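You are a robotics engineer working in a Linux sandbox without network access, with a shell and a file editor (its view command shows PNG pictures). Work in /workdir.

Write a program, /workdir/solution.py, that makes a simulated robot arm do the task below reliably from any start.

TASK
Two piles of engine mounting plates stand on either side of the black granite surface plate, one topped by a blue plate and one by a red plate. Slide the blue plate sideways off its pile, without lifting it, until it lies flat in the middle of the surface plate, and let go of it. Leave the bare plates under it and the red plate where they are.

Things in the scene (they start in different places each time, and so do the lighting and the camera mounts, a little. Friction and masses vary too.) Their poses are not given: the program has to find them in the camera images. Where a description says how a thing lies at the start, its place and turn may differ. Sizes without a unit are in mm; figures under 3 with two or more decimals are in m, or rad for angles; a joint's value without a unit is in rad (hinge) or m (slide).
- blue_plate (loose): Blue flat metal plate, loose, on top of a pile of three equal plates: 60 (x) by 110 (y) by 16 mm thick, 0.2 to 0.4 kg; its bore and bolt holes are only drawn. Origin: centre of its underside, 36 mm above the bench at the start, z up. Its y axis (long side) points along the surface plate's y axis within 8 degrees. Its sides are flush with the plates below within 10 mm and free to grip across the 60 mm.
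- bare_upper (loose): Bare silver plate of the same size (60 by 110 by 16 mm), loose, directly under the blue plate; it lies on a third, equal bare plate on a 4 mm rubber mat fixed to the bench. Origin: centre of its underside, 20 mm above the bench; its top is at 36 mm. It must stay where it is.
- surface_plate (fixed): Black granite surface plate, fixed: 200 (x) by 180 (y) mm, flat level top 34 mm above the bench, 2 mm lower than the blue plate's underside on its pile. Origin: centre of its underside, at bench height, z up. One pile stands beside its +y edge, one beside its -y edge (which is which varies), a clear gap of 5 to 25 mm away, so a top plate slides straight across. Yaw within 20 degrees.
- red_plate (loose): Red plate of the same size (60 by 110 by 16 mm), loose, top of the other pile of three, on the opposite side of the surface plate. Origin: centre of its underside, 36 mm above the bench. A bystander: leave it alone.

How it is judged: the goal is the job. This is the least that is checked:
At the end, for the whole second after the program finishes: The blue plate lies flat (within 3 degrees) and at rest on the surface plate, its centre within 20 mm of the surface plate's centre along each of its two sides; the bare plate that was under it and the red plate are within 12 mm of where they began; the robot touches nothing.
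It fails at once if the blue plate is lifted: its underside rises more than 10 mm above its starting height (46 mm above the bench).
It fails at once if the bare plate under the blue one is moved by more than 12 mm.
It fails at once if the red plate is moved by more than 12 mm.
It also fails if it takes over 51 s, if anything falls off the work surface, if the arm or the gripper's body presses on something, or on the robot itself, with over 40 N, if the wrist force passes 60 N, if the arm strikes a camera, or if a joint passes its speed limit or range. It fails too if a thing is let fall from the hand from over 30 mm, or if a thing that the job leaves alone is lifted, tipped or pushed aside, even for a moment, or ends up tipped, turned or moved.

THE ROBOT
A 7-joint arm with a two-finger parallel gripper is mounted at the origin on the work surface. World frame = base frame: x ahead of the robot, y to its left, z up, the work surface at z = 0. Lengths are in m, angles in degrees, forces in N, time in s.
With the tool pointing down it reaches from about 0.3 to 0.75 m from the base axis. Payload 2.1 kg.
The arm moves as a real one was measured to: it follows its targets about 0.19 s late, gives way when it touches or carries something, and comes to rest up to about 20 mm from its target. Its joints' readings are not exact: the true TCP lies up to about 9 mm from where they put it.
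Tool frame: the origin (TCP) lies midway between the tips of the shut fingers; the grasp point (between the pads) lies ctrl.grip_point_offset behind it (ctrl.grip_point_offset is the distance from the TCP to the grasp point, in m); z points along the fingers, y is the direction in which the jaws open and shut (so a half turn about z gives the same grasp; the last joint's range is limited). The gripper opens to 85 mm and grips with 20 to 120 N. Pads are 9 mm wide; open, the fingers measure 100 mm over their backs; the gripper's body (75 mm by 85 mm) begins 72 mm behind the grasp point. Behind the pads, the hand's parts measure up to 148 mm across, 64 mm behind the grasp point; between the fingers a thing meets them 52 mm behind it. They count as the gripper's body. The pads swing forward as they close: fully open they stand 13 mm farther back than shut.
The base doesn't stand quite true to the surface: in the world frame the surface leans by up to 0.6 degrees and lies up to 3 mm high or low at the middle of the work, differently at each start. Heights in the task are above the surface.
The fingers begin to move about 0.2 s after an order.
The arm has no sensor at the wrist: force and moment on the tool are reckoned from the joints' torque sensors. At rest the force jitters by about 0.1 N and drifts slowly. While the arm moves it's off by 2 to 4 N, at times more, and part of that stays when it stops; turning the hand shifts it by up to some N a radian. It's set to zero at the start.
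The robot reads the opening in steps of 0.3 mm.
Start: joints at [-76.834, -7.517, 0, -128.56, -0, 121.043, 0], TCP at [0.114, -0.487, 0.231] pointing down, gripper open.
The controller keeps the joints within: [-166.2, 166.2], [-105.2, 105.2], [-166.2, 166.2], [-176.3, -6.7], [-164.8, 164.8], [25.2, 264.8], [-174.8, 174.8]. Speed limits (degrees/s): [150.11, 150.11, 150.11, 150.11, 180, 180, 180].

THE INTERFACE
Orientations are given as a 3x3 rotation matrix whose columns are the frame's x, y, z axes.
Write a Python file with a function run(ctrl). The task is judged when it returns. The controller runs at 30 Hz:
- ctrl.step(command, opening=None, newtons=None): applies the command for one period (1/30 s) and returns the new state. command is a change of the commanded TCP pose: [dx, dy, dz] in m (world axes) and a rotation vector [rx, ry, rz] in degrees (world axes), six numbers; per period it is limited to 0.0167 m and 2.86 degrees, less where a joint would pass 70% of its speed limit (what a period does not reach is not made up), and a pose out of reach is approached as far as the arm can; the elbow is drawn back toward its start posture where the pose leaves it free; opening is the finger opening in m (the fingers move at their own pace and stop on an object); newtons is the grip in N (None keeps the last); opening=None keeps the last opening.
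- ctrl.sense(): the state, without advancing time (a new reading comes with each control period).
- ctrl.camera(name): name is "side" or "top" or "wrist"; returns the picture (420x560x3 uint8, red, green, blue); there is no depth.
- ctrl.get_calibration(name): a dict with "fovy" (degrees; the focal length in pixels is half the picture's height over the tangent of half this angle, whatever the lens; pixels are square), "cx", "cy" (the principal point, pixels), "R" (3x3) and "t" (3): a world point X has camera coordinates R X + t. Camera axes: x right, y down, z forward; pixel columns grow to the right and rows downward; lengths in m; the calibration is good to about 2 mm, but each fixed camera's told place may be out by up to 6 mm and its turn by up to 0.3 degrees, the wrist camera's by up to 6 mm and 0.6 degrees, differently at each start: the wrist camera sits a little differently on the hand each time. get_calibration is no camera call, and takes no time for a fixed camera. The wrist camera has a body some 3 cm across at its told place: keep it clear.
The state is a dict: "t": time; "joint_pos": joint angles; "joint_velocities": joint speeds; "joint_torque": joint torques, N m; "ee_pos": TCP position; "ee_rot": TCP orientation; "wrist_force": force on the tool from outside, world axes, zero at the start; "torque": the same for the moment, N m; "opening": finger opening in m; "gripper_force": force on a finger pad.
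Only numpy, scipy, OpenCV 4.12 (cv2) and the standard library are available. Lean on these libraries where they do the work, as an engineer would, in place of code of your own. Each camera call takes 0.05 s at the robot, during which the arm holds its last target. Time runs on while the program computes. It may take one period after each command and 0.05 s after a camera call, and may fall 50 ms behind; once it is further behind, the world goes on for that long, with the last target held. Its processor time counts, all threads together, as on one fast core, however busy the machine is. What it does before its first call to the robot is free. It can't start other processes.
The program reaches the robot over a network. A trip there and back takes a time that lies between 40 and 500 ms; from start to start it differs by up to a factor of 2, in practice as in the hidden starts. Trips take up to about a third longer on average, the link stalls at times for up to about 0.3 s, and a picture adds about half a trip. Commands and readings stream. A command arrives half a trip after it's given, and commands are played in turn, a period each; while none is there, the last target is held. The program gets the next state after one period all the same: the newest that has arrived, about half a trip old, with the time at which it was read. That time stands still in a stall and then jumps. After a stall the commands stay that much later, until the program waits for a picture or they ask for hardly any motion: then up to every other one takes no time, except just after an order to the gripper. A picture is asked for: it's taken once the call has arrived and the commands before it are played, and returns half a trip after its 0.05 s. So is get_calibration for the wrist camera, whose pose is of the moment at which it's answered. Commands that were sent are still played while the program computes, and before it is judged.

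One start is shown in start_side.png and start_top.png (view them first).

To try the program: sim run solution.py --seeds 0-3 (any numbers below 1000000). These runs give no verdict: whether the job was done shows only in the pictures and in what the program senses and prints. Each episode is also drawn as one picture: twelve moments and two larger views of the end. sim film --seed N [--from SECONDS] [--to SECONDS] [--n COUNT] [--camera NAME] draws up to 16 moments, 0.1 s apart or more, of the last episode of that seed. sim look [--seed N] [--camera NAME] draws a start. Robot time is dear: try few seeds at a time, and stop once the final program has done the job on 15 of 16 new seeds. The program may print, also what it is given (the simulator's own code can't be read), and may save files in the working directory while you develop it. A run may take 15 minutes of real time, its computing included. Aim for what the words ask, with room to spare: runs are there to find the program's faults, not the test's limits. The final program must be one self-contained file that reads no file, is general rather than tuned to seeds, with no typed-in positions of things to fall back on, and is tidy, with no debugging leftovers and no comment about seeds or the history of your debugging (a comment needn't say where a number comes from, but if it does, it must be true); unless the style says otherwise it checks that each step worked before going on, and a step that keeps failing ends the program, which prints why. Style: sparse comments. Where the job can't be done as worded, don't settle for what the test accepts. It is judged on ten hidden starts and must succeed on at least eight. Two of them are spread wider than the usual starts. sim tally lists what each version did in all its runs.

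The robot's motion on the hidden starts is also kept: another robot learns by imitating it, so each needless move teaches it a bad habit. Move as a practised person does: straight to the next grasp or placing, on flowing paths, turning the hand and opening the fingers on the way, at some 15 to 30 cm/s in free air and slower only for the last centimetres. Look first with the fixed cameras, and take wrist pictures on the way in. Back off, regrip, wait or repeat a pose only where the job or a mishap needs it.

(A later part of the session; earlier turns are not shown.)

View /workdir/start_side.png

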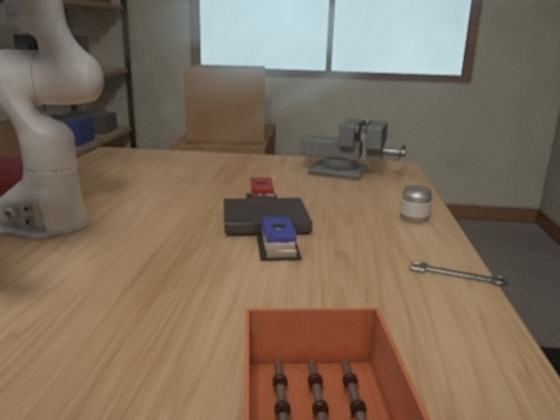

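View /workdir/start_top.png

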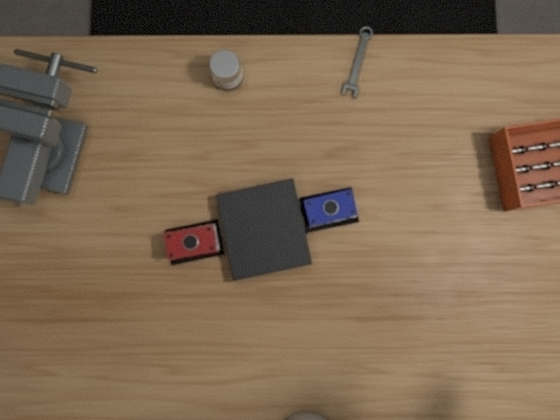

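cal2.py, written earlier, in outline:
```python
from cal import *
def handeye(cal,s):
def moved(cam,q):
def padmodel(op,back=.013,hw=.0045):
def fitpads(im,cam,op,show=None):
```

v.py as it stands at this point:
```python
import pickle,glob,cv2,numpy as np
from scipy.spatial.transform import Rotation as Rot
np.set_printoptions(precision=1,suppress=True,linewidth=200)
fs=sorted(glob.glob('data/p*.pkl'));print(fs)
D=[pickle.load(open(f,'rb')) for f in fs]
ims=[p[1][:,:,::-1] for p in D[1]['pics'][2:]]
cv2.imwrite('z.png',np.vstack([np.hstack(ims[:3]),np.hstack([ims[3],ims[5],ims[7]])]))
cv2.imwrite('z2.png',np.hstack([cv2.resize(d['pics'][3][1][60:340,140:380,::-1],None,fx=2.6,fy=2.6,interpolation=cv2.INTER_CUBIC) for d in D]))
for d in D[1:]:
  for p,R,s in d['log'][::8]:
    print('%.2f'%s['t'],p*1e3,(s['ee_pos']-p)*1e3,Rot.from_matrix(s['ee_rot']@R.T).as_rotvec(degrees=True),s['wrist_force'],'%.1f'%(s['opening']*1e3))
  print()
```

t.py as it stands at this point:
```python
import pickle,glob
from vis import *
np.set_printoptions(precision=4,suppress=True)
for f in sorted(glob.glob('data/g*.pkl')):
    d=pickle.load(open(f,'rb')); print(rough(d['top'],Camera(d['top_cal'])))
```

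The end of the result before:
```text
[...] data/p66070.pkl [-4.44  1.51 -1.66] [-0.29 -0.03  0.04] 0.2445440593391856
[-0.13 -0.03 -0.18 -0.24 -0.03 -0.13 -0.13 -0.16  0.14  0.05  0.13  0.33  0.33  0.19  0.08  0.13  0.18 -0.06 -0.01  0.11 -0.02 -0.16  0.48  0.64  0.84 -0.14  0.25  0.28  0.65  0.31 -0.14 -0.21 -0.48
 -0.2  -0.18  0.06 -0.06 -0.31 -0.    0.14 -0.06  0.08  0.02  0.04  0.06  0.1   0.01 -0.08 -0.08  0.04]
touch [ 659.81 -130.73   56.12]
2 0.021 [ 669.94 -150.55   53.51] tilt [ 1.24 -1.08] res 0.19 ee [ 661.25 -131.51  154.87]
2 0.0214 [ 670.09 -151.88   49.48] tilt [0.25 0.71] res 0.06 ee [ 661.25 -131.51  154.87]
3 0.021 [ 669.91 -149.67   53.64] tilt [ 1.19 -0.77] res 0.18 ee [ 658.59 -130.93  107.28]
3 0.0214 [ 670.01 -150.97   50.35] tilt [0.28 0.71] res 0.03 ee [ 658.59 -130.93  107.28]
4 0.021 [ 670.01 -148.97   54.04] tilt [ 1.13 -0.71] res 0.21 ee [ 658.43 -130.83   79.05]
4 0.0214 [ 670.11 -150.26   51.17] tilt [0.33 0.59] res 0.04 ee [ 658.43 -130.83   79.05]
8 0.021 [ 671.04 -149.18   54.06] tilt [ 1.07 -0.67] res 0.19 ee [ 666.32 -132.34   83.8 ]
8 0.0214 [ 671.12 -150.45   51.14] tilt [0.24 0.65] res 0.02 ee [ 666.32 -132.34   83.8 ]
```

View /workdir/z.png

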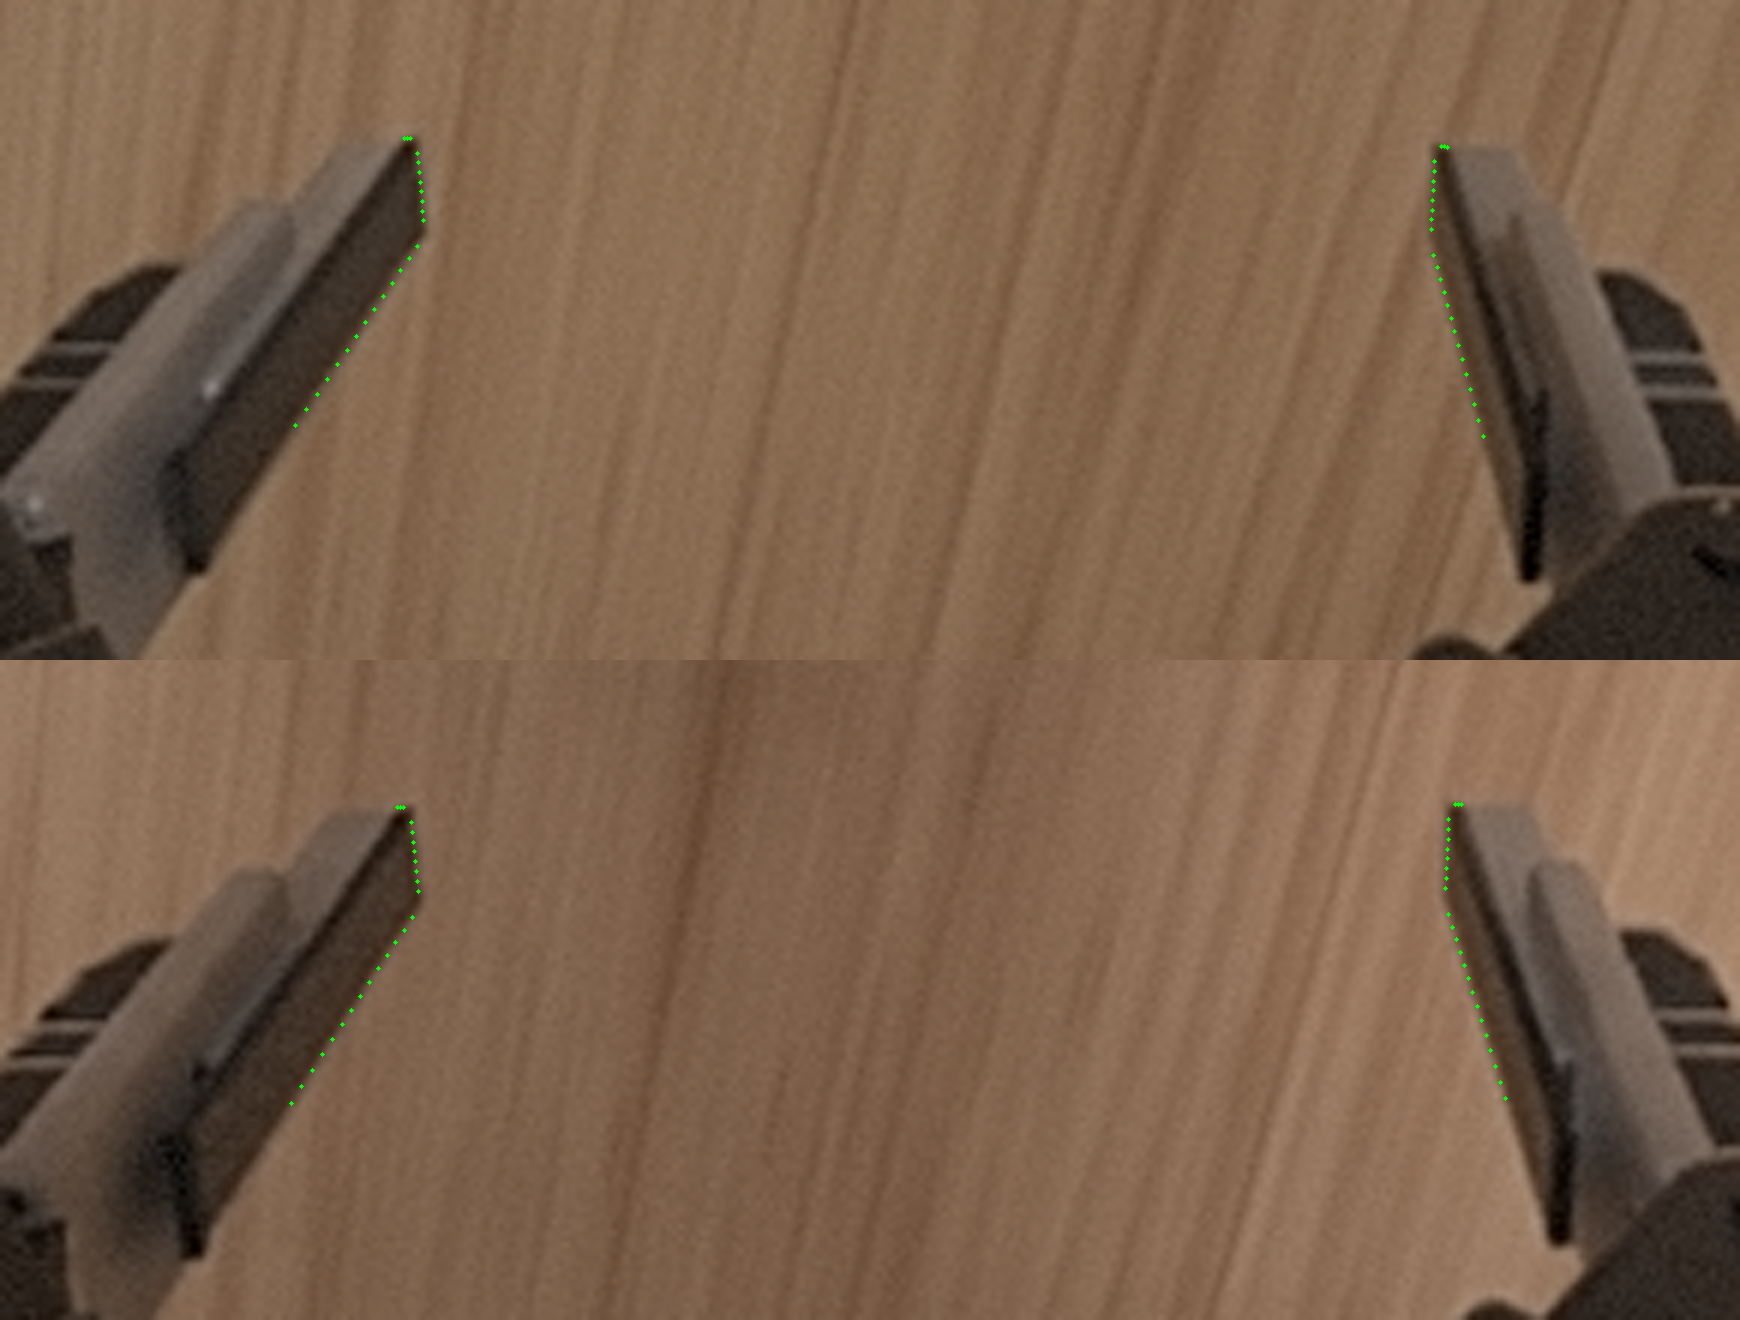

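```bash
cd /workdir; cat > cal3.py <<'E'
from cal2 import *
for k1 in (0,-.03,-.06,-.1):
  print('k1',k1)
  for f in sorted(glob.glob('data/p*.pkl')):
    D=pickle.load(open(f,'rb'))
    n,im,cal,s,s2=D['pics'][1]; cam0=Camera(handeye(cal,s2),k1)
    cam,q,res=fitpads(im,cam0,s['opening']); o=[]
    for k in (2,3,4,8):
        n,im,cal,s,s2=D['pics'][k]
        x,r=pnp(im,cam,.021,.045); o+=[(s2['ee_pos']+s2['ee_rot']@x[:3])[2]*1e3-D['pics'][7][4]['ee_pos'][2]*1e3]
    # granite edges in the last picture
    n,im,cal,s,s2=D['pics'][9]
    f_=cv2.GaussianBlur(im,(0,0),.7).astype(np.float32); grey=(np.ptp(f_,axis=2)/(f_.mean(2)+20)<.22)&(f_.mean(2)>45)
    W=[]
    for row in (130,180,230):
        xs=np.where(grey[row])[0]; p=np.array([[xs[0],row],[xs[-1],row]],float); p,_=edge(f_[...,0]-f_[...,2],p,np.array([[-1.,0],[1,0]]),4)
        c2=Camera(cal,k1); c2.R=cam.R@s2['ee_rot'].T; c2.t=cam.t-c2.R@s2['ee_pos']
        P=c2.on_plane(p,D['pics'][7][4]['ee_pos'][2]-.018); W.append(np.linalg.norm(P[0]-P[1])*1e3)
    print(q[:3]*1e3,np.degrees(q[3:]),'%.2f'%res.std(),np.array(o),'%.2f'%r.std(),np.array(W))
# top: bench edge straightness
for f in sorted(glob.glob('data/g*.pkl')):
    d=pickle.load(open(f,'rb')); im=d['top'].astype(np.float32); g=im[...,0]-im[...,2]
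    xs=np.arange(5,555,3.); p,w=edge(g,np.c_[xs,xs*0+40],np.tile([0,1.],(len(xs),1)),22)
    def res(q):
        c=Camera(d['top_cal'],q[0]); P=c.on_plane(p,0); return (P[:,0]-q[1]-q[2]*P[:,1])*450
    r=least_squares(res,[0,.9,0],loss='cauchy',f_scale=.5); print(r.x*[1,1e3,57.3],np.median(abs(r.fun)))
E
python3 cal3.py
```

```bash
cd /workdir; for s in 10 11; do sim look --seed $s --camera top; done; ls pics; sim tally
```

```text
k1 0
[0.12 0.92 0.99] [-0.98  0.17  0.48] 0.21 [-1.47 -1.65 -1.37 -1.39] 0.04 [198.02 197.46 196.82]
[ 2.25  0.39 -2.05] [-0.99 -0.38 -0.05] 0.26 [-2.36 -2.11 -1.82 -1.77] 0.04 [198.65 198.13 197.81]
[-4.44  1.51 -1.66] [-0.29 -0.03  0.04] 0.24 [-1.34 -1.4  -1.15 -1.09] 0.02 [194.88 196.08 195.97]
k1 -0.03
[-0.    0.31  0.42] [-1.17  0.18  0.43] 0.21 [-1.96 -2.01 -1.64 -1.63] 0.01 [199.44 198.43 197.58]
[ 2.16 -0.02 -2.67] [-1.11 -0.38 -0.1 ] 0.26 [-2.83 -2.47 -2.09 -2.01] 0.01 [199.8  198.91 198.45]
[-4.59  1.07 -2.42] [-0.41 -0.01 -0.02] 0.26 [-1.84 -1.82 -1.45 -1.37] 0.02 [195.94 196.8  196.57]
k1 -0.06
[-0.09 -0.27 -0.18] [-1.35  0.18  0.37] 0.20 [-2.46 -2.38 -1.91 -1.87] 0.02 [200.94 199.44 198.37]
[ 2.02 -0.54 -3.29] [-1.27 -0.36 -0.17] 0.26 [-3.32 -2.86 -2.38 -2.27] 0.02 [201.07 199.74 199.12]
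[-4.81  0.33 -3.13] [-0.63  0.02 -0.1 ] 0.26 [-2.41 -2.3  -1.81 -1.7 ] 0.05 [197.18 197.62 197.22]
k1 -0.1
[-0.27 -1.14 -0.99] [-1.62  0.2   0.29] 0.20 [-3.17 -2.91 -2.31 -2.23] 0.06 [203.19 200.93 199.52]
[ 1.74 -1.42 -4.11] [-1.54 -0.32 -0.26] 0.26 [-4.03 -3.41 -2.79 -2.65] 0.05 [202.96 200.97 200.08]
[-5.08 -0.61 -4.1 ] [-0.91  0.06 -0.21] 0.27 [-3.18 -2.95 -2.28 -2.14] 0.09 [198.97 198.79 198.14]
[ -0.01 953.25  -0.  ] 0.1649020873278424
[ -0.02 957.1    0.37] 0.21676037806027948
[ -0.01 959.31   0.25] 0.15369976707657448
[ -0.02 943.81   0.07] 0.295475757259669
[ -0.02 944.89   0.23] 0.23363409873981852
[ -0.02 948.78   0.48] 0.27767730862168877
```

```text
picture: /workdir/pics/look_1.png
picture: /workdir/pics/look_2.png
film_9_0.png
film_9_1.png
film_9_2.png
look_1.png
look_2.png
version 1, grab.py: 6 runs, on seeds 0-5; peak wrist force 0 N, highest fall 0 mm, largest shift of a thing to be left alone 0 mm
version 2, probe.py: 3 runs, on seeds 0-2; peak wrist force 10 N, highest fall 0 mm, largest shift of a thing to be left alone 0 mm
The program as it stands hasn't run.
```

```bash
cd /workdir; for s in $(seq 12 45); do sim look --seed $s --camera top >/dev/null; done; cat > v.py <<'E'
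import cv2,numpy as np
ims=[cv2.imread('pics/look_%d.png'%i) for i in range(1,37)];print(ims[0].shape)
ims=[cv2.resize(i,(320,240),interpolation=cv2.INTER_AREA) for i in ims]
cv2.imwrite('z.png',np.vstack([np.hstack(ims[i:i+6]) for i in range(0,36,6)]))
E
python3 v.py
```

View /workdir/z.png

```text
(420, 560, 3)
```

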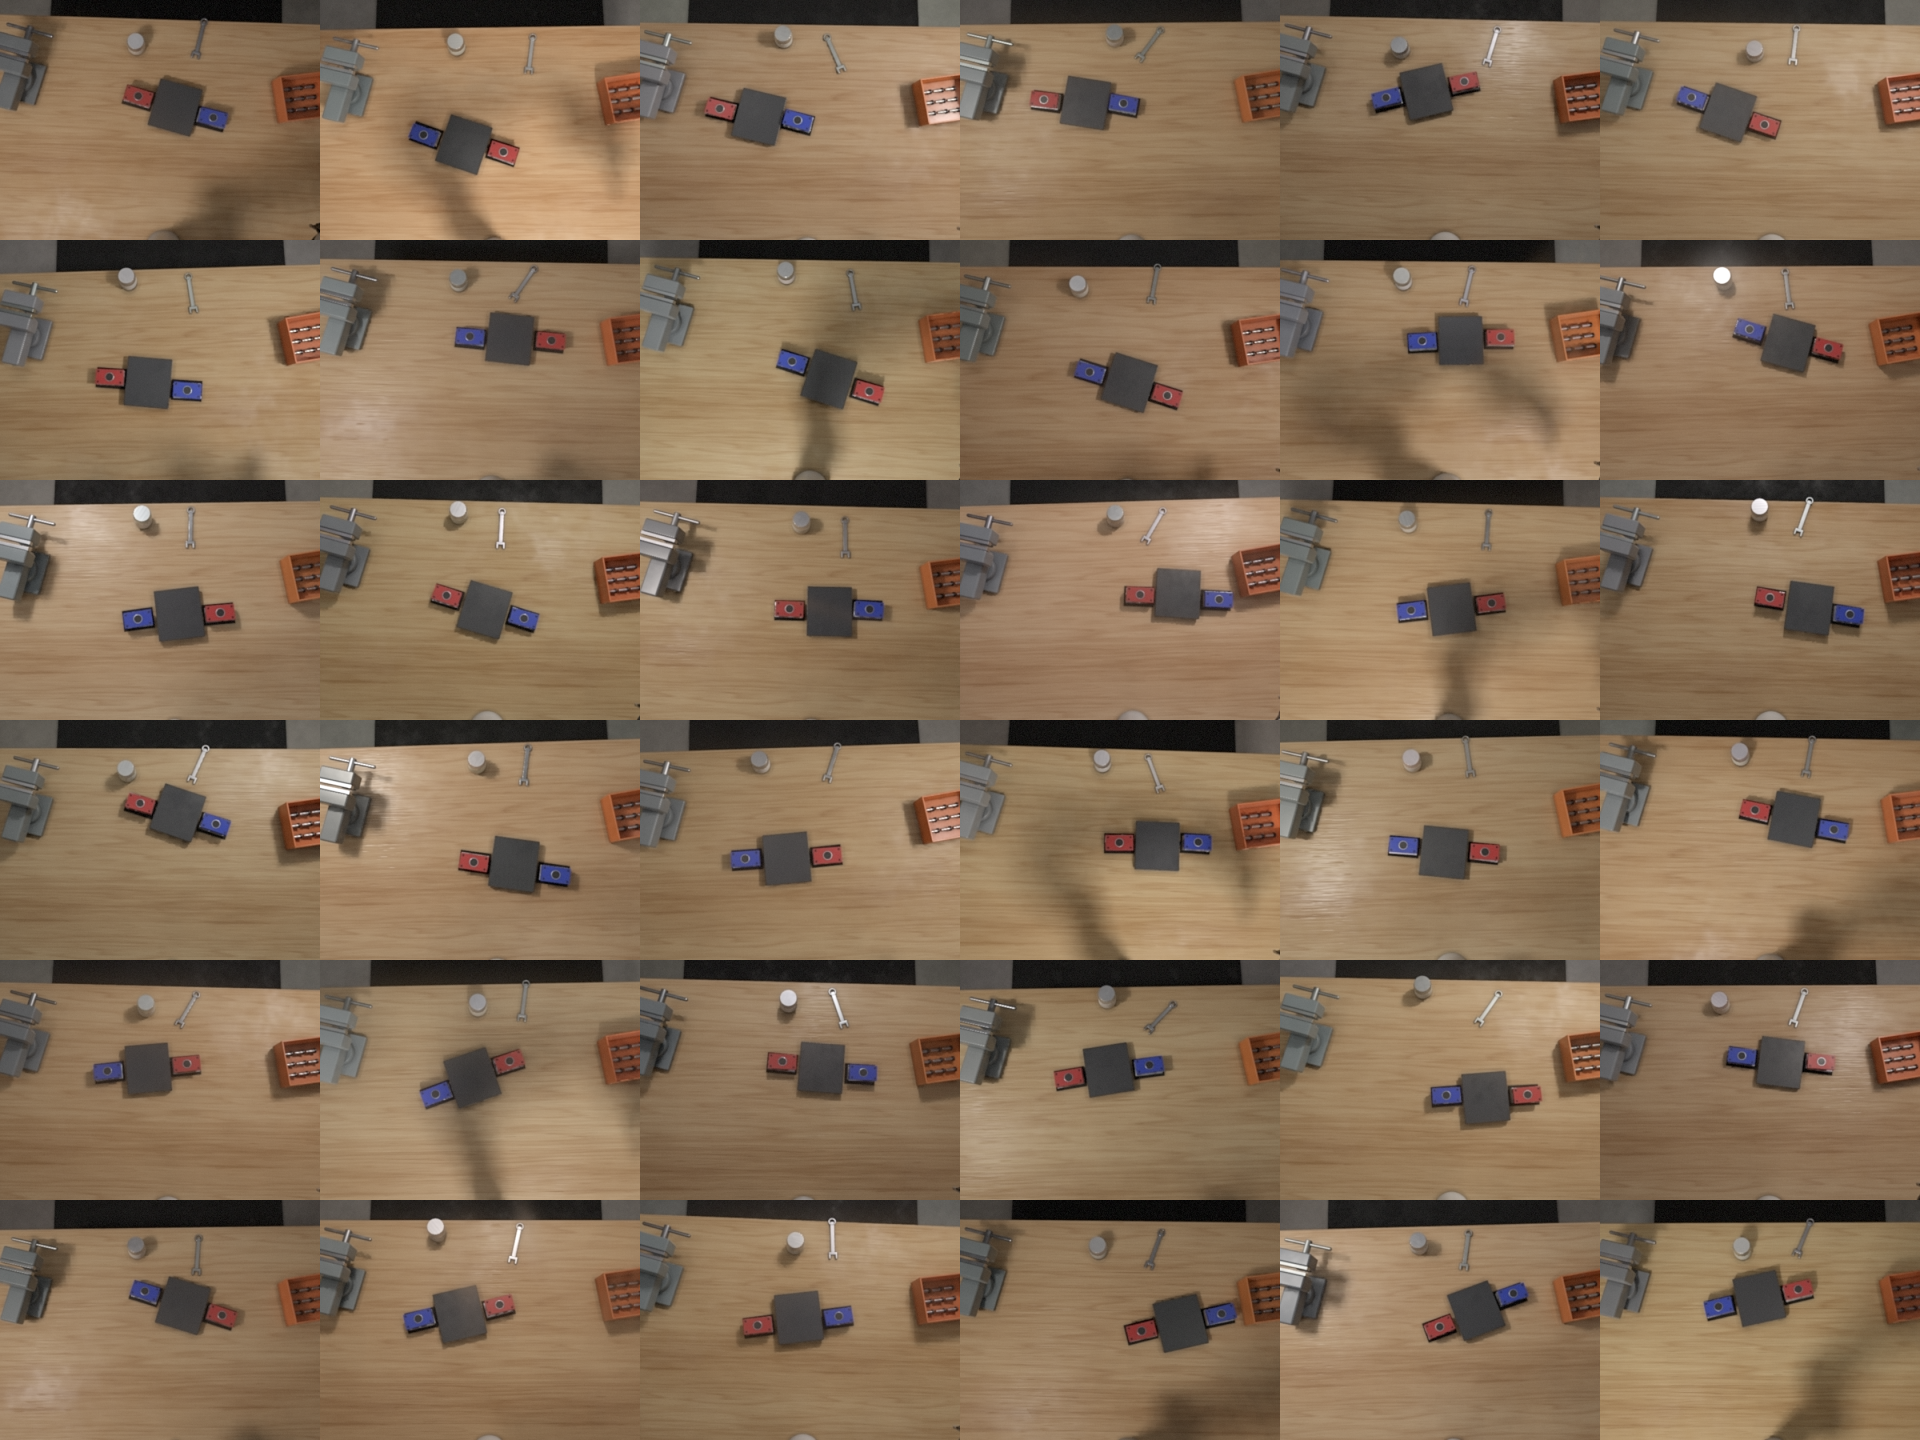

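```bash
cd /workdir; cat > solution.py <<'E'
"""Slide the blue plate off its pile to the middle of the granite surface plate."""
import cv2
import numpy as np
from scipy.ndimage import gaussian_filter1d, map_coordinates
from scipy.optimize import least_squares
from scipy.spatial.transform import Rotation as Rot

cv2.setNumThreads(1)

RATE = 30
UP = np.array([0.0, 0.0, 1.0])
HAND_DOWN = Rot.from_matrix([[0, -1, 0], [-1, 0, 0], [0, 0, -1]])

PLATE = np.array([0.060, 0.110, 0.016])
GRANITE = np.array([0.200, 0.180, 0.034])
PILE_TOP = 0.052
STEP_DOWN = 0.002
BOLT_HOLES = np.array([[x, y, 0] for x in (-0.021, 0.021) for y in (-0.045, 0.045)])
BOLT_RADIUS = 0.0045
HEIGHT_BIAS = 0.0016  # the wrist camera reads the plate this much lower than a touch does

OPEN = 0.085
PAD_WIDTH = 0.009
TIP_SETBACK_OPEN = 0.013
TIP_SETBACK_GRIP = 0.005
GRIP_DEPTH = 0.010  # fingertips below the plate's top, clear of the bare plate
GRIP_NEWTONS = 25
HOVER = 0.050
CENTRED = 0.010


class Failure(Exception):
    pass


def turn(yaw):
    return Rot.from_euler("z", yaw)


def unit(v):
    return v / np.linalg.norm(v, axis=-1, keepdims=True)


# ---------------------------------------------------------------- vision

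class Camera:
    def __init__(self, K, R, t):
        self.K, self.R, self.t = K, np.asarray(R), np.asarray(t)

    @classmethod
    def from_calibration(cls, cal, image):
        f = image.shape[0] / 2 / np.tan(np.radians(cal["fovy"]) / 2)
        return cls(np.array([[f, 0, cal["cx"]], [0, f, cal["cy"]], [0, 0, 1]]), cal["R"], cal["t"])

    def in_tool(self, state):
        return Camera(self.K, self.R @ state["ee_rot"], self.t + self.R @ state["ee_pos"])

    def in_world(self, state):
        R = self.R @ state["ee_rot"].T
        return Camera(self.K, R, self.t - R @ state["ee_pos"])

    def shifted(self, q):
        d = Rot.from_rotvec(q[3:]).as_matrix()
        return Camera(self.K, d @ self.R, d @ self.t + q[:3])

    def project(self, points):
        p = (points @ self.R.T + self.t) @ self.K.T
        return p[..., :2] / p[..., 2:]

    def on_plane(self, pixels, z):
        rays = np.c_[pixels, np.ones(len(pixels))] @ np.linalg.inv(self.K).T @ self.R
        eye = -self.R.T @ self.t
        return eye + rays * (z - eye[2]) / rays[:, 2:]


def colour_maps(image):
    """Blueness and wood-like warmth, both largely independent of brightness."""
    r, g, b = cv2.split(cv2.GaussianBlur(image.astype(np.float32), (0, 0), 0.8))
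    level = (r + g + b) / 3 + 20
    return (b - np.maximum(r, g)) / level, (r - b) / level


def sample(feature, pixels):
    return map_coordinates(feature, [pixels[..., 1], pixels[..., 0]], order=1, mode="nearest")


def find_edges(feature, pixels, normals, reach):
    """The steepest rise of the feature along each normal, and its slope."""
    s = np.arange(-reach, reach + 0.01, 0.125)
    profiles = sample(feature, pixels[:, None] + normals[:, None] * s[:, None])
    slope = gaussian_filter1d(profiles, 6, order=1, axis=1, mode="nearest")
    return pixels + normals * s[slope.argmax(1), None], slope.max(1)


def find_rectangle(mask, cam, z, size, near=None):
    """Rough (x, y, yaw) of the blob in the mask that best matches a level rectangle."""
    best, best_cost = None, 0.35 * size[:2].sum()
    for contour in cv2.findContours(mask.astype(np.uint8), cv2.RETR_EXTERNAL, cv2.CHAIN_APPROX_NONE)[0]:
        outline = cam.on_plane(contour[:, 0], z)[:, :2]
        centre, sides, angle = cv2.minAreaRect((outline * 1000).astype(np.float32))
        if angle > 45:
            angle, sides = angle - 90, sides[::-1]
        centre = np.array(centre) / 1000
        cost = np.abs(np.array(sides) / 1000 - size[:2]).sum()
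        if cost < best_cost and (near is None or np.linalg.norm(centre - near) < 0.22):
            best, best_cost = np.r_[centre, np.radians(angle)], cost
    return best


def fit_box(feature, cam, pose, z, size):
    """Refine (x, y, yaw) on the outline of a box that is low in the feature; None if it fits badly."""
    corners = np.array([[x, y, h] for x in (-0.5, 0.5) for y in (-0.5, 0.5) for h in (0, -1)]) * size

    def project(points, q):
        return cam.project(turn(q[2]).apply(points) + [q[0], q[1], z])

    for reach in (6, 3):
        hull = corners[cv2.convexHull(project(corners, pose).astype(np.float32), returnPoints=False)[:, 0]]
        sides = [(a, b) for a, b in zip(hull, np.roll(hull, -1, 0)) if a[2] == b[2]]
        points = np.vstack([np.linspace(a, b, 24)[2:-2] for a, b in sides])
        ahead = np.vstack([np.linspace(a, b, 24)[3:-1] for a, b in sides])
        pixels = project(points, pose)
        normals = unit(project(ahead, pose) - pixels)[:, ::-1] * [1, -1]
        edges, slope = find_edges(feature, pixels, normals, reach)
        clear = slope > 0.4 * np.percentile(slope, 70)
        fit = least_squares(lambda q: ((project(points, q) - edges) * normals).sum(1)[clear],
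                            pose, loss="soft_l1", f_scale=0.5, x_scale=[1, 1, 10], ftol=1e-4)
        pose = fit.x
    return pose if np.sum(np.abs(fit.fun) < 2) > 0.5 * len(points) else None


def find_layout(image, cam):
    """(x, y, yaw) of the blue plate and of the granite, from the top camera."""
    blueness, warmth = colour_maps(image)
    blue = find_rectangle(blueness > 0.4 * np.percentile(blueness, 99.8), cam, PILE_TOP, PLATE)
    if blue is not None:
        blue = fit_box(-np.maximum(blueness, 0), cam, blue, PILE_TOP, PLATE)
    if blue is None:
        raise Failure("the blue plate is not seen from the top camera")
    for share in (0.55, 0.7, 0.4):
        grey = (np.abs(warmth) < share * np.median(warmth)).astype(np.uint8)
        grey = cv2.morphologyEx(grey, cv2.MORPH_OPEN, cv2.getStructuringElement(cv2.MORPH_ELLIPSE, (45, 45)))
        granite = find_rectangle(grey, cam, GRANITE[2], GRANITE, near=blue[:2])
        if granite is not None:
            granite = fit_box(warmth, cam, granite, GRANITE[2], GRANITE)
        if granite is not None:
            return blue, granite
    raise Failure("the surface plate is not seen from the top camera")


def align_to_pads(image, cam, opening):
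    """Correct the wrist camera's pose in the tool frame from the outlines of the open pads."""
    red = image[..., 0].astype(np.float32)
    w, z = PAD_WIDTH / 2, -TIP_SETBACK_OPEN
    shifts = np.mgrid[-24:25, -24:25].reshape(2, -1).T
    points, normals, pixels = [], [], []
    for side in (1, -1):
        y = side * opening / 2
        lines = [np.linspace((-0.7 * w, y, z), (0.7 * w, y, z), 8),
                 np.linspace((w, y, z - 0.002), (w, y, z - 0.028), 14),
                 np.linspace((-w, y + side * 0.0005, z), (-w, y + side * 0.001, z), 3)]
        pad = np.vstack(lines)
        told = cam.project(pad)
        n = np.vstack([unit(np.gradient(cam.project(line), axis=0)) for line in lines])[:, ::-1] * [1, -1]
        n *= np.sign(((told - cam.project(pad * [0, 1, 1] - 0.005 * UP)) * n).sum(1))[:, None]
        trial = told + shifts[:, None]
        contrast = np.clip(sample(red, trial + 1.2 * n) - sample(red, trial - 1.2 * n), -40, 40)
        points.append(pad)
        normals.append(n)
        pixels.append(trial[contrast.sum(1).argmax()])
    points, normals, pixels = np.vstack(points), np.vstack(normals), np.vstack(pixels)

    q = np.zeros(6)
    for _ in range(2):
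        edges, _ = find_edges(red, pixels, normals, 2.5)
        fit = least_squares(
            lambda q: np.r_[((cam.shifted(q).project(points) - edges) * normals).sum(1) / 0.3,
                            q[:3] / 0.004, q[3:] / 0.005],
            q, loss="soft_l1", x_scale=0.003, ftol=1e-4)
        q = fit.x
        pixels = cam.shifted(q).project(points)
    if np.median(np.abs(fit.fun[:-6])) > 1.5 or np.abs(q[:3]).max() > 0.012:
        raise Failure("the finger pads are not seen from the wrist camera")
    return cam.shifted(q)


def find_plate(image, cam, z):
    """Centre of the blue plate's top and its yaw, from its bolt holes in a wrist picture."""
    blueness, _ = colour_maps(image)
    mask = (blueness > 0.45 * np.percentile(blueness, 98.5)).astype(np.uint8)
    # The pads mirror the plate; only the largest blue patch is the plate itself.
    _, labels, stats, _ = cv2.connectedComponentsWithStats(mask)
    mask = labels == np.r_[0, stats[1:, cv2.CC_STAT_AREA]].argmax()
    rough = find_rectangle(mask, cam, z, PLATE)
    if rough is None:
        raise Failure("the blue plate is not seen from the wrist camera")

    contours, tree = cv2.findContours(mask.astype(np.uint8), cv2.RETR_CCOMP, cv2.CHAIN_APPROX_NONE)
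    spots = [cv2.fitEllipse(c) for c, link in zip(contours, tree[0]) if link[3] >= 0 and cv2.contourArea(c) > 40]
    expected = cam.project(turn(rough[2]).apply(BOLT_HOLES) + [rough[0], rough[1], z])
    angles = np.linspace(0, 2 * np.pi, 40, endpoint=False)
    rays = np.c_[np.cos(angles), np.sin(angles)]
    blue_channel = image[..., 2].astype(np.float32)
    holes, seen = [], []
    for hole, pixel in zip(BOLT_HOLES, expected):
        for centre, axes, _ in spots:
            if np.linalg.norm(centre - pixel) < 16:
                rim, _ = find_edges(blue_channel, centre + rays * np.mean(axes) / 2, rays, 2.5)
                holes.append(hole)
                seen.append(cv2.fitEllipse(rim.astype(np.float32))[0])
                break
    if len(holes) < 3:
        raise Failure("the blue plate's bolt holes are not seen from the wrist camera")

    def misfit(q):
        pixels = cam.project(Rot.from_euler("xyz", q[3:]).apply(holes) + q[:3])
        return np.r_[(pixels - seen).ravel() / 0.1, q[3:5] / 0.015]

    fit = least_squares(misfit, [rough[0], rough[1], z, 0, 0, rough[2]], x_scale=0.01, ftol=1e-4)
    if np.abs(fit.fun).max() > 6 or abs(fit.x[2] - z) > 0.018:
        raise Failure("the wrist picture does not show the blue plate lying flat")
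    return fit.x[:3] + HEIGHT_BIAS * UP, fit.x[5]


# ---------------------------------------------------------------- motion

def progress(length, speed, ramp):
    """Share of a path covered at each period: smooth ramps around a steady speed."""
    steady = np.ones(max(1, round(length / speed * RATE)))
    share = np.cumsum(np.convolve(steady, np.hanning(round(ramp * RATE) + 2)[1:-1]))
    return share / share[-1]


class Arm:
    def __init__(self, ctrl):
        self.ctrl = ctrl
        self.state = ctrl.sense()
        self.target = self.state["ee_pos"].copy()
        self.rot = Rot.from_matrix(self.state["ee_rot"])
        self.history = [self.state]

    @property
    def pos(self):
        return self.state["ee_pos"]

    @property
    def force(self):
        return np.mean([s["wrist_force"] for s in self.history[-4:]], axis=0)

    @property
    def speed(self):
        old = self.history[-3:][0]
        return np.linalg.norm(self.pos - old["ee_pos"]) / max(self.state["t"] - old["t"], 1e-3)

    def step(self, target=None, rot=None, opening=None):
        """Command one period; True if a new reading came with it."""
        target = self.target if target is None else target
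        rot = self.rot if rot is None else rot
        command = np.r_[target - self.target, (rot * self.rot.inv()).as_rotvec(degrees=True)]
        self.state = self.ctrl.step(command, opening, GRIP_NEWTONS if opening is not None else None)
        self.target, self.rot = target, rot
        fresh = self.state["t"] > self.history[-1]["t"]
        if fresh:
            self.history.append(self.state)
        return fresh

    def wait(self, done, readings=0, timeout=2.0):
        """Hold the target until done(), but for at least so many new readings."""
        for _ in range(round(timeout * RATE)):
            if readings <= 0 and done():
                return True
            readings -= self.step()
        return False

    def move(self, via, rot, speed, ramp, force_limit=15):
        """Follow the Bezier curve from the present target through the given control points."""
        curve = np.array([self.target, *via])[:, None] * np.ones((1, 100, 1))
        u = np.linspace(0, 1, 100)[:, None]
        while len(curve) > 1:
            curve = curve[:-1] * (1 - u) + curve[1:] * u
        arc = np.r_[0, np.cumsum(np.linalg.norm(np.diff(curve[0], axis=0), axis=1))]
        start, swing, bias = self.rot, (rot * self.rot.inv()).as_rotvec(), self.force
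        for share in progress(arc[-1], speed, ramp):
            point = np.array([np.interp(share * arc[-1], arc, axis) for axis in curve[0].T])
            self.step(point, Rot.from_rotvec(swing * share) * start)
            if np.linalg.norm(self.force - bias) > force_limit:
                self.step(self.target + np.clip(self.pos - self.target, -0.009, 0.009))
                raise Failure("the hand ran into something")

    def settle(self, goal, axes, tolerance):
        """Trim the target until the arm rests at the goal, within a tolerance along each axis."""
        self.wait(lambda: self.speed < 0.02, readings=9)
        start = self.target
        for _ in range(3 * RATE):
            error = axes.inv().apply(goal - self.pos)
            if np.all(np.abs(error) < tolerance):
                return True
            error[np.abs(error) < 0.6 * np.array(tolerance)] = 0
            trim = self.target + axes.apply(np.clip(error, -0.01, 0.01)) * 2.0 / RATE
            self.step(start + np.clip(trim - start, -0.025, 0.025))
        return False

    def picture(self):
        """A wrist picture once the arm has all but stopped, with the state that goes with it."""
        self.wait(lambda: self.speed < 0.05, readings=5)
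        image = self.ctrl.camera("wrist")
        self.state = self.ctrl.sense()
        return image, self.state


# ---------------------------------------------------------------- the job

def retry(action, tries=3):
    for left in reversed(range(tries)):
        try:
            return action()
        except Failure as why:
            if not left:
                raise
            print(f"Trying again: {why}")


def survey(ctrl):
    image = ctrl.camera("top")
    return find_layout(image, Camera.from_calibration(ctrl.get_calibration("top"), image))


def calibrate_wrist(ctrl):
    image = ctrl.camera("wrist")
    cam = Camera.from_calibration(ctrl.get_calibration("wrist"), image)
    state = ctrl.sense()
    return align_to_pads(image, cam.in_tool(state), state["opening"])


def locate(arm, wrist, z):
    image, state = arm.picture()
    return find_plate(image, wrist.in_world(state), z)


def approach(arm, blue):
    """Swing over to the pile, high and clear of the base, and come down on it from above."""
    hover = np.array([blue[0], blue[1], PILE_TOP + HOVER])
    middle = (arm.target + hover) / 2
    middle[:2] *= max(1, 0.45 / np.linalg.norm(middle[:2]))
    middle[2] = arm.target[2]
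    arm.move([middle, hover + 0.09 * UP, hover], turn(blue[2]) * HAND_DOWN, speed=0.28, ramp=0.7)


def release(arm):
    arm.step(opening=OPEN)
    if not arm.wait(lambda: arm.state["opening"] > PLATE[0] + 0.006):
        raise Failure("the fingers do not open")
    arm.move([arm.target + (HOVER + GRIP_DEPTH + TIP_SETBACK_GRIP) * UP], arm.rot, speed=0.2, ramp=0.4)


def grasp(arm, top, yaw):
    """Pinch the upper part of the plate's long sides; returns the vertical force of the free hand."""
    goal = top - (GRIP_DEPTH + TIP_SETBACK_GRIP) * UP
    arm.move([goal + 0.035 * UP, goal], turn(yaw) * HAND_DOWN, speed=0.15, ramp=0.5)
    if not arm.settle(goal, turn(yaw), [0.005, 0.008, 0.0022]):
        release(arm)
        raise Failure("the hand does not reach the grasp pose")
    unloaded = arm.force[2]
    arm.step(opening=PLATE[0] - 0.01)

    def holding():
        return arm.state["gripper_force"] > GRIP_NEWTONS / 2 and abs(arm.state["opening"] - PLATE[0]) < 0.003

    if not arm.wait(holding, timeout=1.5):
        release(arm)
        raise Failure("the fingers did not close on the blue plate")
    return unloaded


def slide(arm, top, yaw, goal, unloaded):
    """Draw the plate to the goal, letting it rest on what is under it without bearing down."""
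    along = turn(yaw).apply([0, 1, 0])
    end = goal + along * (along @ (arm.pos - top))
    end[2] = arm.pos[2] + goal[2] - top[2]
    start, height = arm.target, arm.pos[2]
    travel = np.r_[end[:2] - start[:2], goal[2] - top[2]]
    trim = 0.0
    for share in progress(np.linalg.norm(travel), speed=0.12, ramp=0.6):
        load = arm.force[2] - unloaded
        trim += 0.003 * (load - np.clip(load, -0.5, 1.5)) / RATE
        trim = np.clip(trim, -0.008, 0.008)
        arm.step(start + travel * share + trim * UP)
        if abs(arm.state["opening"] - PLATE[0]) > 0.004:
            raise Failure("the blue plate slipped from the fingers")
        if np.linalg.norm(arm.force) > 20 or arm.pos[2] > height + 0.006:
            raise Failure("the blue plate does not slide freely")
    arm.settle(end, turn(yaw), [0.006, 0.006, np.inf])


def do_job(ctrl):
    blue, granite = retry(lambda: survey(ctrl))
    wrist = retry(lambda: calibrate_wrist(ctrl))
    arm = Arm(ctrl)
    approach(arm, blue)

    top, yaw = retry(lambda: locate(arm, wrist, PILE_TOP))
    # The top camera gives the way to go; the wrist camera ties it to the arm's own readings.
    goal = top + np.r_[granite[:2] - blue[:2], -STEP_DOWN]
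    for _ in range(3):
        try:
            unloaded = grasp(arm, top, yaw)
        except Failure as why:
            print(f"Trying again: {why}")
        else:
            slide(arm, top, yaw, goal, unloaded)
            release(arm)
        top, yaw = retry(lambda: locate(arm, wrist, goal[2]))
        miss = turn(-granite[2]).apply(top - goal)
        if np.abs(miss[:2]).max() < CENTRED:
            print(f"Done: the blue plate lies {miss[0] * 1000:.0f}, {miss[1] * 1000:.0f} mm from the middle")
            return
    raise Failure("the blue plate is still not in the middle of the surface plate")


def run(ctrl):
    try:
        do_job(ctrl)
    except Failure as why:
        print(f"Stopped: {why}")
E
cat > t.py <<'E'
import pickle,glob,time
from solution import *
np.set_printoptions(precision=1,suppress=True,linewidth=200)
G=[pickle.load(open(f,'rb')) for f in sorted(glob.glob('data/g*.pkl'))]
tiles=[]
for i in range(1,37):
    im=cv2.imread('pics/look_%d.png'%i)[:,:,::-1].copy(); cam=Camera.from_calibration(G[0]['top_cal'],im)
    t=time.process_time()
    try: b,g=find_layout(im,cam)
    except Failure as e: print(i,e); continue
    print(i,b*[1e3,1e3,57.3],turn(-g[2]).apply(np.r_[b[:2]-g[:2],0])[:2]*1e3,'%.1f'%np.degrees(b[2]-g[2]),'%.3f'%(time.process_time()-t))
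    c=cam.project(np.r_[(b[:2]*.3+g[:2]*.7),.04]); o=(c-[90,65]).astype(int); z=cv2.resize(im[o[1]:o[1]+130,o[0]:o[0]+180],(360,260))
    for q,h,s in((b,PILE_TOP,PLATE),(g,.034,GRANITE)):
        P=cam.project(turn(q[2]).apply(np.array([[-1,-1,0],[1,-1,0],[1,1,0],[-1,1,0]])*s/2)+[q[0],q[1],h]); cv2.polylines(z,[((P-o+.5)*2-.5).round().astype(np.int32)],True,(0,255,0))
    tiles.append(z[:,:,::-1])
cv2.imwrite('z.png',np.vstack([np.hstack(tiles[i:i+6]) for i in range(0,len(tiles)-5,6)]))
for f in sorted(glob.glob('data/p*.pkl')):
    D=pickle.load(open(f,'rb')); n,im,cal,s,s2=D['pics'][1]; t=time.process_time()
    w=align_to_pads(im,Camera.from_calibration(cal,im).in_tool(s2),s['opening']); print(time.process_time()-t,D['pics'][7][4]['ee_pos'][2])
    for k in (2,3,4,8):
        n,im,cal,s,s2=D['pics'][k]; t=time.process_time(); p,y=find_plate(im,w.in_world(s2),PILE_TOP); print(p*1e3,np.degrees(y),time.process_time()-t)
    import solution; im=D['pics'][5][1]
    for back in (.004,.005,.006):
        solution.TIP_SETBACK_OPEN=back
        try: w2=align_to_pads(im,w,D['pics'][5][3]['opening']); print(back,w2.t*1e3-w.t*1e3, (w2.R.T@w2.t-w.R.T@w.t)*1e3)
        except Failure as e: print(e)
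    solution.TIP_SETBACK_OPEN=.013
E
python3 t.py
```

View /workdir/z.png

```text
1 [ 528.4 -153.6  -11.5] [  -3.9 -156.7] 2.8 0.041
2 [449.5 277.9 -20.1] [-24.5 159.9] 0.3 0.042
3 [512.8  68.1 -14.8] [  20.8 -155.8] -2.8 0.043
4 [581.5  45.1  -9. ] [  24.5 -151.4] 1.1 0.041
5 [597.3 275.6  15.9] [  8.1 162.9] 0.8 0.037
6 [598.6 333.6 -17.2] [  6.2 156.6] 1.1 0.041
7 [397.5 -50.7  -6. ] [ -20.4 -155.5] -3.2 0.039
8 [607.7  97.1  -2.3] [-15.2 158.8] 3.0 0.028
9 [507.7  84.7 -13.7] [ 21.6 160. ] 3.1 0.029
10 [462.5 176.1 -13.7] [ -9.  163.7] 2.5 0.030
11 [590.6 128.6   3.9] [ -3.7 155.9] 1.5 0.031
12 [634.8  99.7 -17. ] [  4.7 163.8] -2.0 0.029
13 [438.1 141.   10.8] [ -0.4 165.4] 3.0 0.030
14 [ 444.5 -115.5  -13.2] [   8.8 -155.4] 2.1 0.028
15 [ 484.1 -218.8   -3.3] [  11.  -157.9] -3.8 0.026
16 [ 522.9 -335.7   -2. ] [ -20.  -158.2] -0.3 0.027
17 [472.5 168.6   9. ] [ 16.7 161.8] 0.0 0.037
18 [ 463.9 -298.1   -7.3] [  -5.1 -152.8] -0.5 0.036
19 [ 582.4 -161.9  -17.6] [  -3.3 -157.5] -1.0 0.042
20 [ 381.7 -243.4   -5.6] [ -19.7 -165.3] 1.1 0.044
21 [434.3 269.2   4.2] [ 12.8 159.8] -2.4 0.042
22 [ 513.4 -251.4   -1.8] [  24.7 -156.2] 0.9 0.042
23 [491.6 200.   -3.1] [ 11.7 162.4] 1.4 0.041
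24 [ 563.5 -233.7   -7.2] [ -17.  -156.7] 2.4 0.036
25 [545.  267.5   6.2] [ -1.6 163.7] 0.6 0.027
26 [455.1 230.3  23.2] [-16.  157.3] 3.0 0.026
27 [ 549.  -192.8   -2.9] [ -12.1 -168.5] -0.1 0.026
28 [576.4 -59.5  10.2] [ -12.5 -165.7] -0.6 0.026
29 [453.3  28.6   4. ] [ 22.8 156.2] -2.8 0.029
30 [608.1 130.   -6.6] [  0.4 157.4] -0.2 0.027
31 [628.7 118.  -17. ] [  9.1 162.5] -2.5 0.026
32 [513.1 301.4  15.6] [ 17.  161.6] 0.7 0.027
33 [532.  -94.5   9.5] [ -16.2 -157.4] 1.1 0.027
34 [ 549.1 -344.8   14.3] [  -1.1 -161.4] -0.1 0.027
35 [ 625.7 -234.3   18.8] [  14.9 -158.9] -1.1 0.026
36 [565.9 220.7  14.2] [  1.3 163.7] -0.8 0.027
0.01826456700000012 0.052323929701658146
[ 383.3 -307.9   52.3] -18.299333781062764 0.01183001600000022
[ 383.7 -307.8   52.2] -18.289634795320598 0.009292437000000042
[ 384.  -307.6   52.5] -18.258503987694954 0.009070778999999973
[ 385.7 -308.7   52.5] -18.823244597514325 0.008874301000000084
0.004 [-1.7  0.1  5.2] [ 7.7 10.   0.7]
0.005 [-1.7 -0.3  6. ] [ 8.  10.2  1.5]
0.006 [-1.6 -0.6  7. ] [ 7.4 10.   2.8]
0.016681680000000032 0.056783105100742436
[ 415.7 -122.8   56.1] -17.64621000397405 0.009296634999999664
[ 416.1 -122.5   56.3] -17.53904418594249 0.010649726000000026
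[ 416.3 -122.    56.5] -17.499211722206482 0.008311282999999836
[ 419.4 -122.7   56.6] -18.262568705672365 0.008386552999999797
0.004 [ 0.3 -2.3 -2.9] [-4.2  4.6 -2.1]
0.005 [ 0.3 -2.6 -1.9] [-4.2  4.7 -1.1]
0.006 [ 0.3 -2.8 -0.9] [-4.2  4.7 -0.1]
0.02528789900000028 0.056118631354921726
[ 669.8 -149.7   56.3] 19.978294312087232 0.010768361999999865
[ 669.7 -148.8   56.4] 20.20026395656683 0.008806654999999886
[ 669.8 -148.1   56.6] 20.214570013742417 0.008364264999999982
[ 670.9 -148.4   56.6] 19.727127467636596 0.009120663000000029
the finger pads are not seen from the wrist camera
0.005 [ 1.6  2.1 -4.9] [  2.1 -10.6  -5.1]
0.006 [ 1.6  1.9 -3.9] [  2.2 -11.   -4.1]
```

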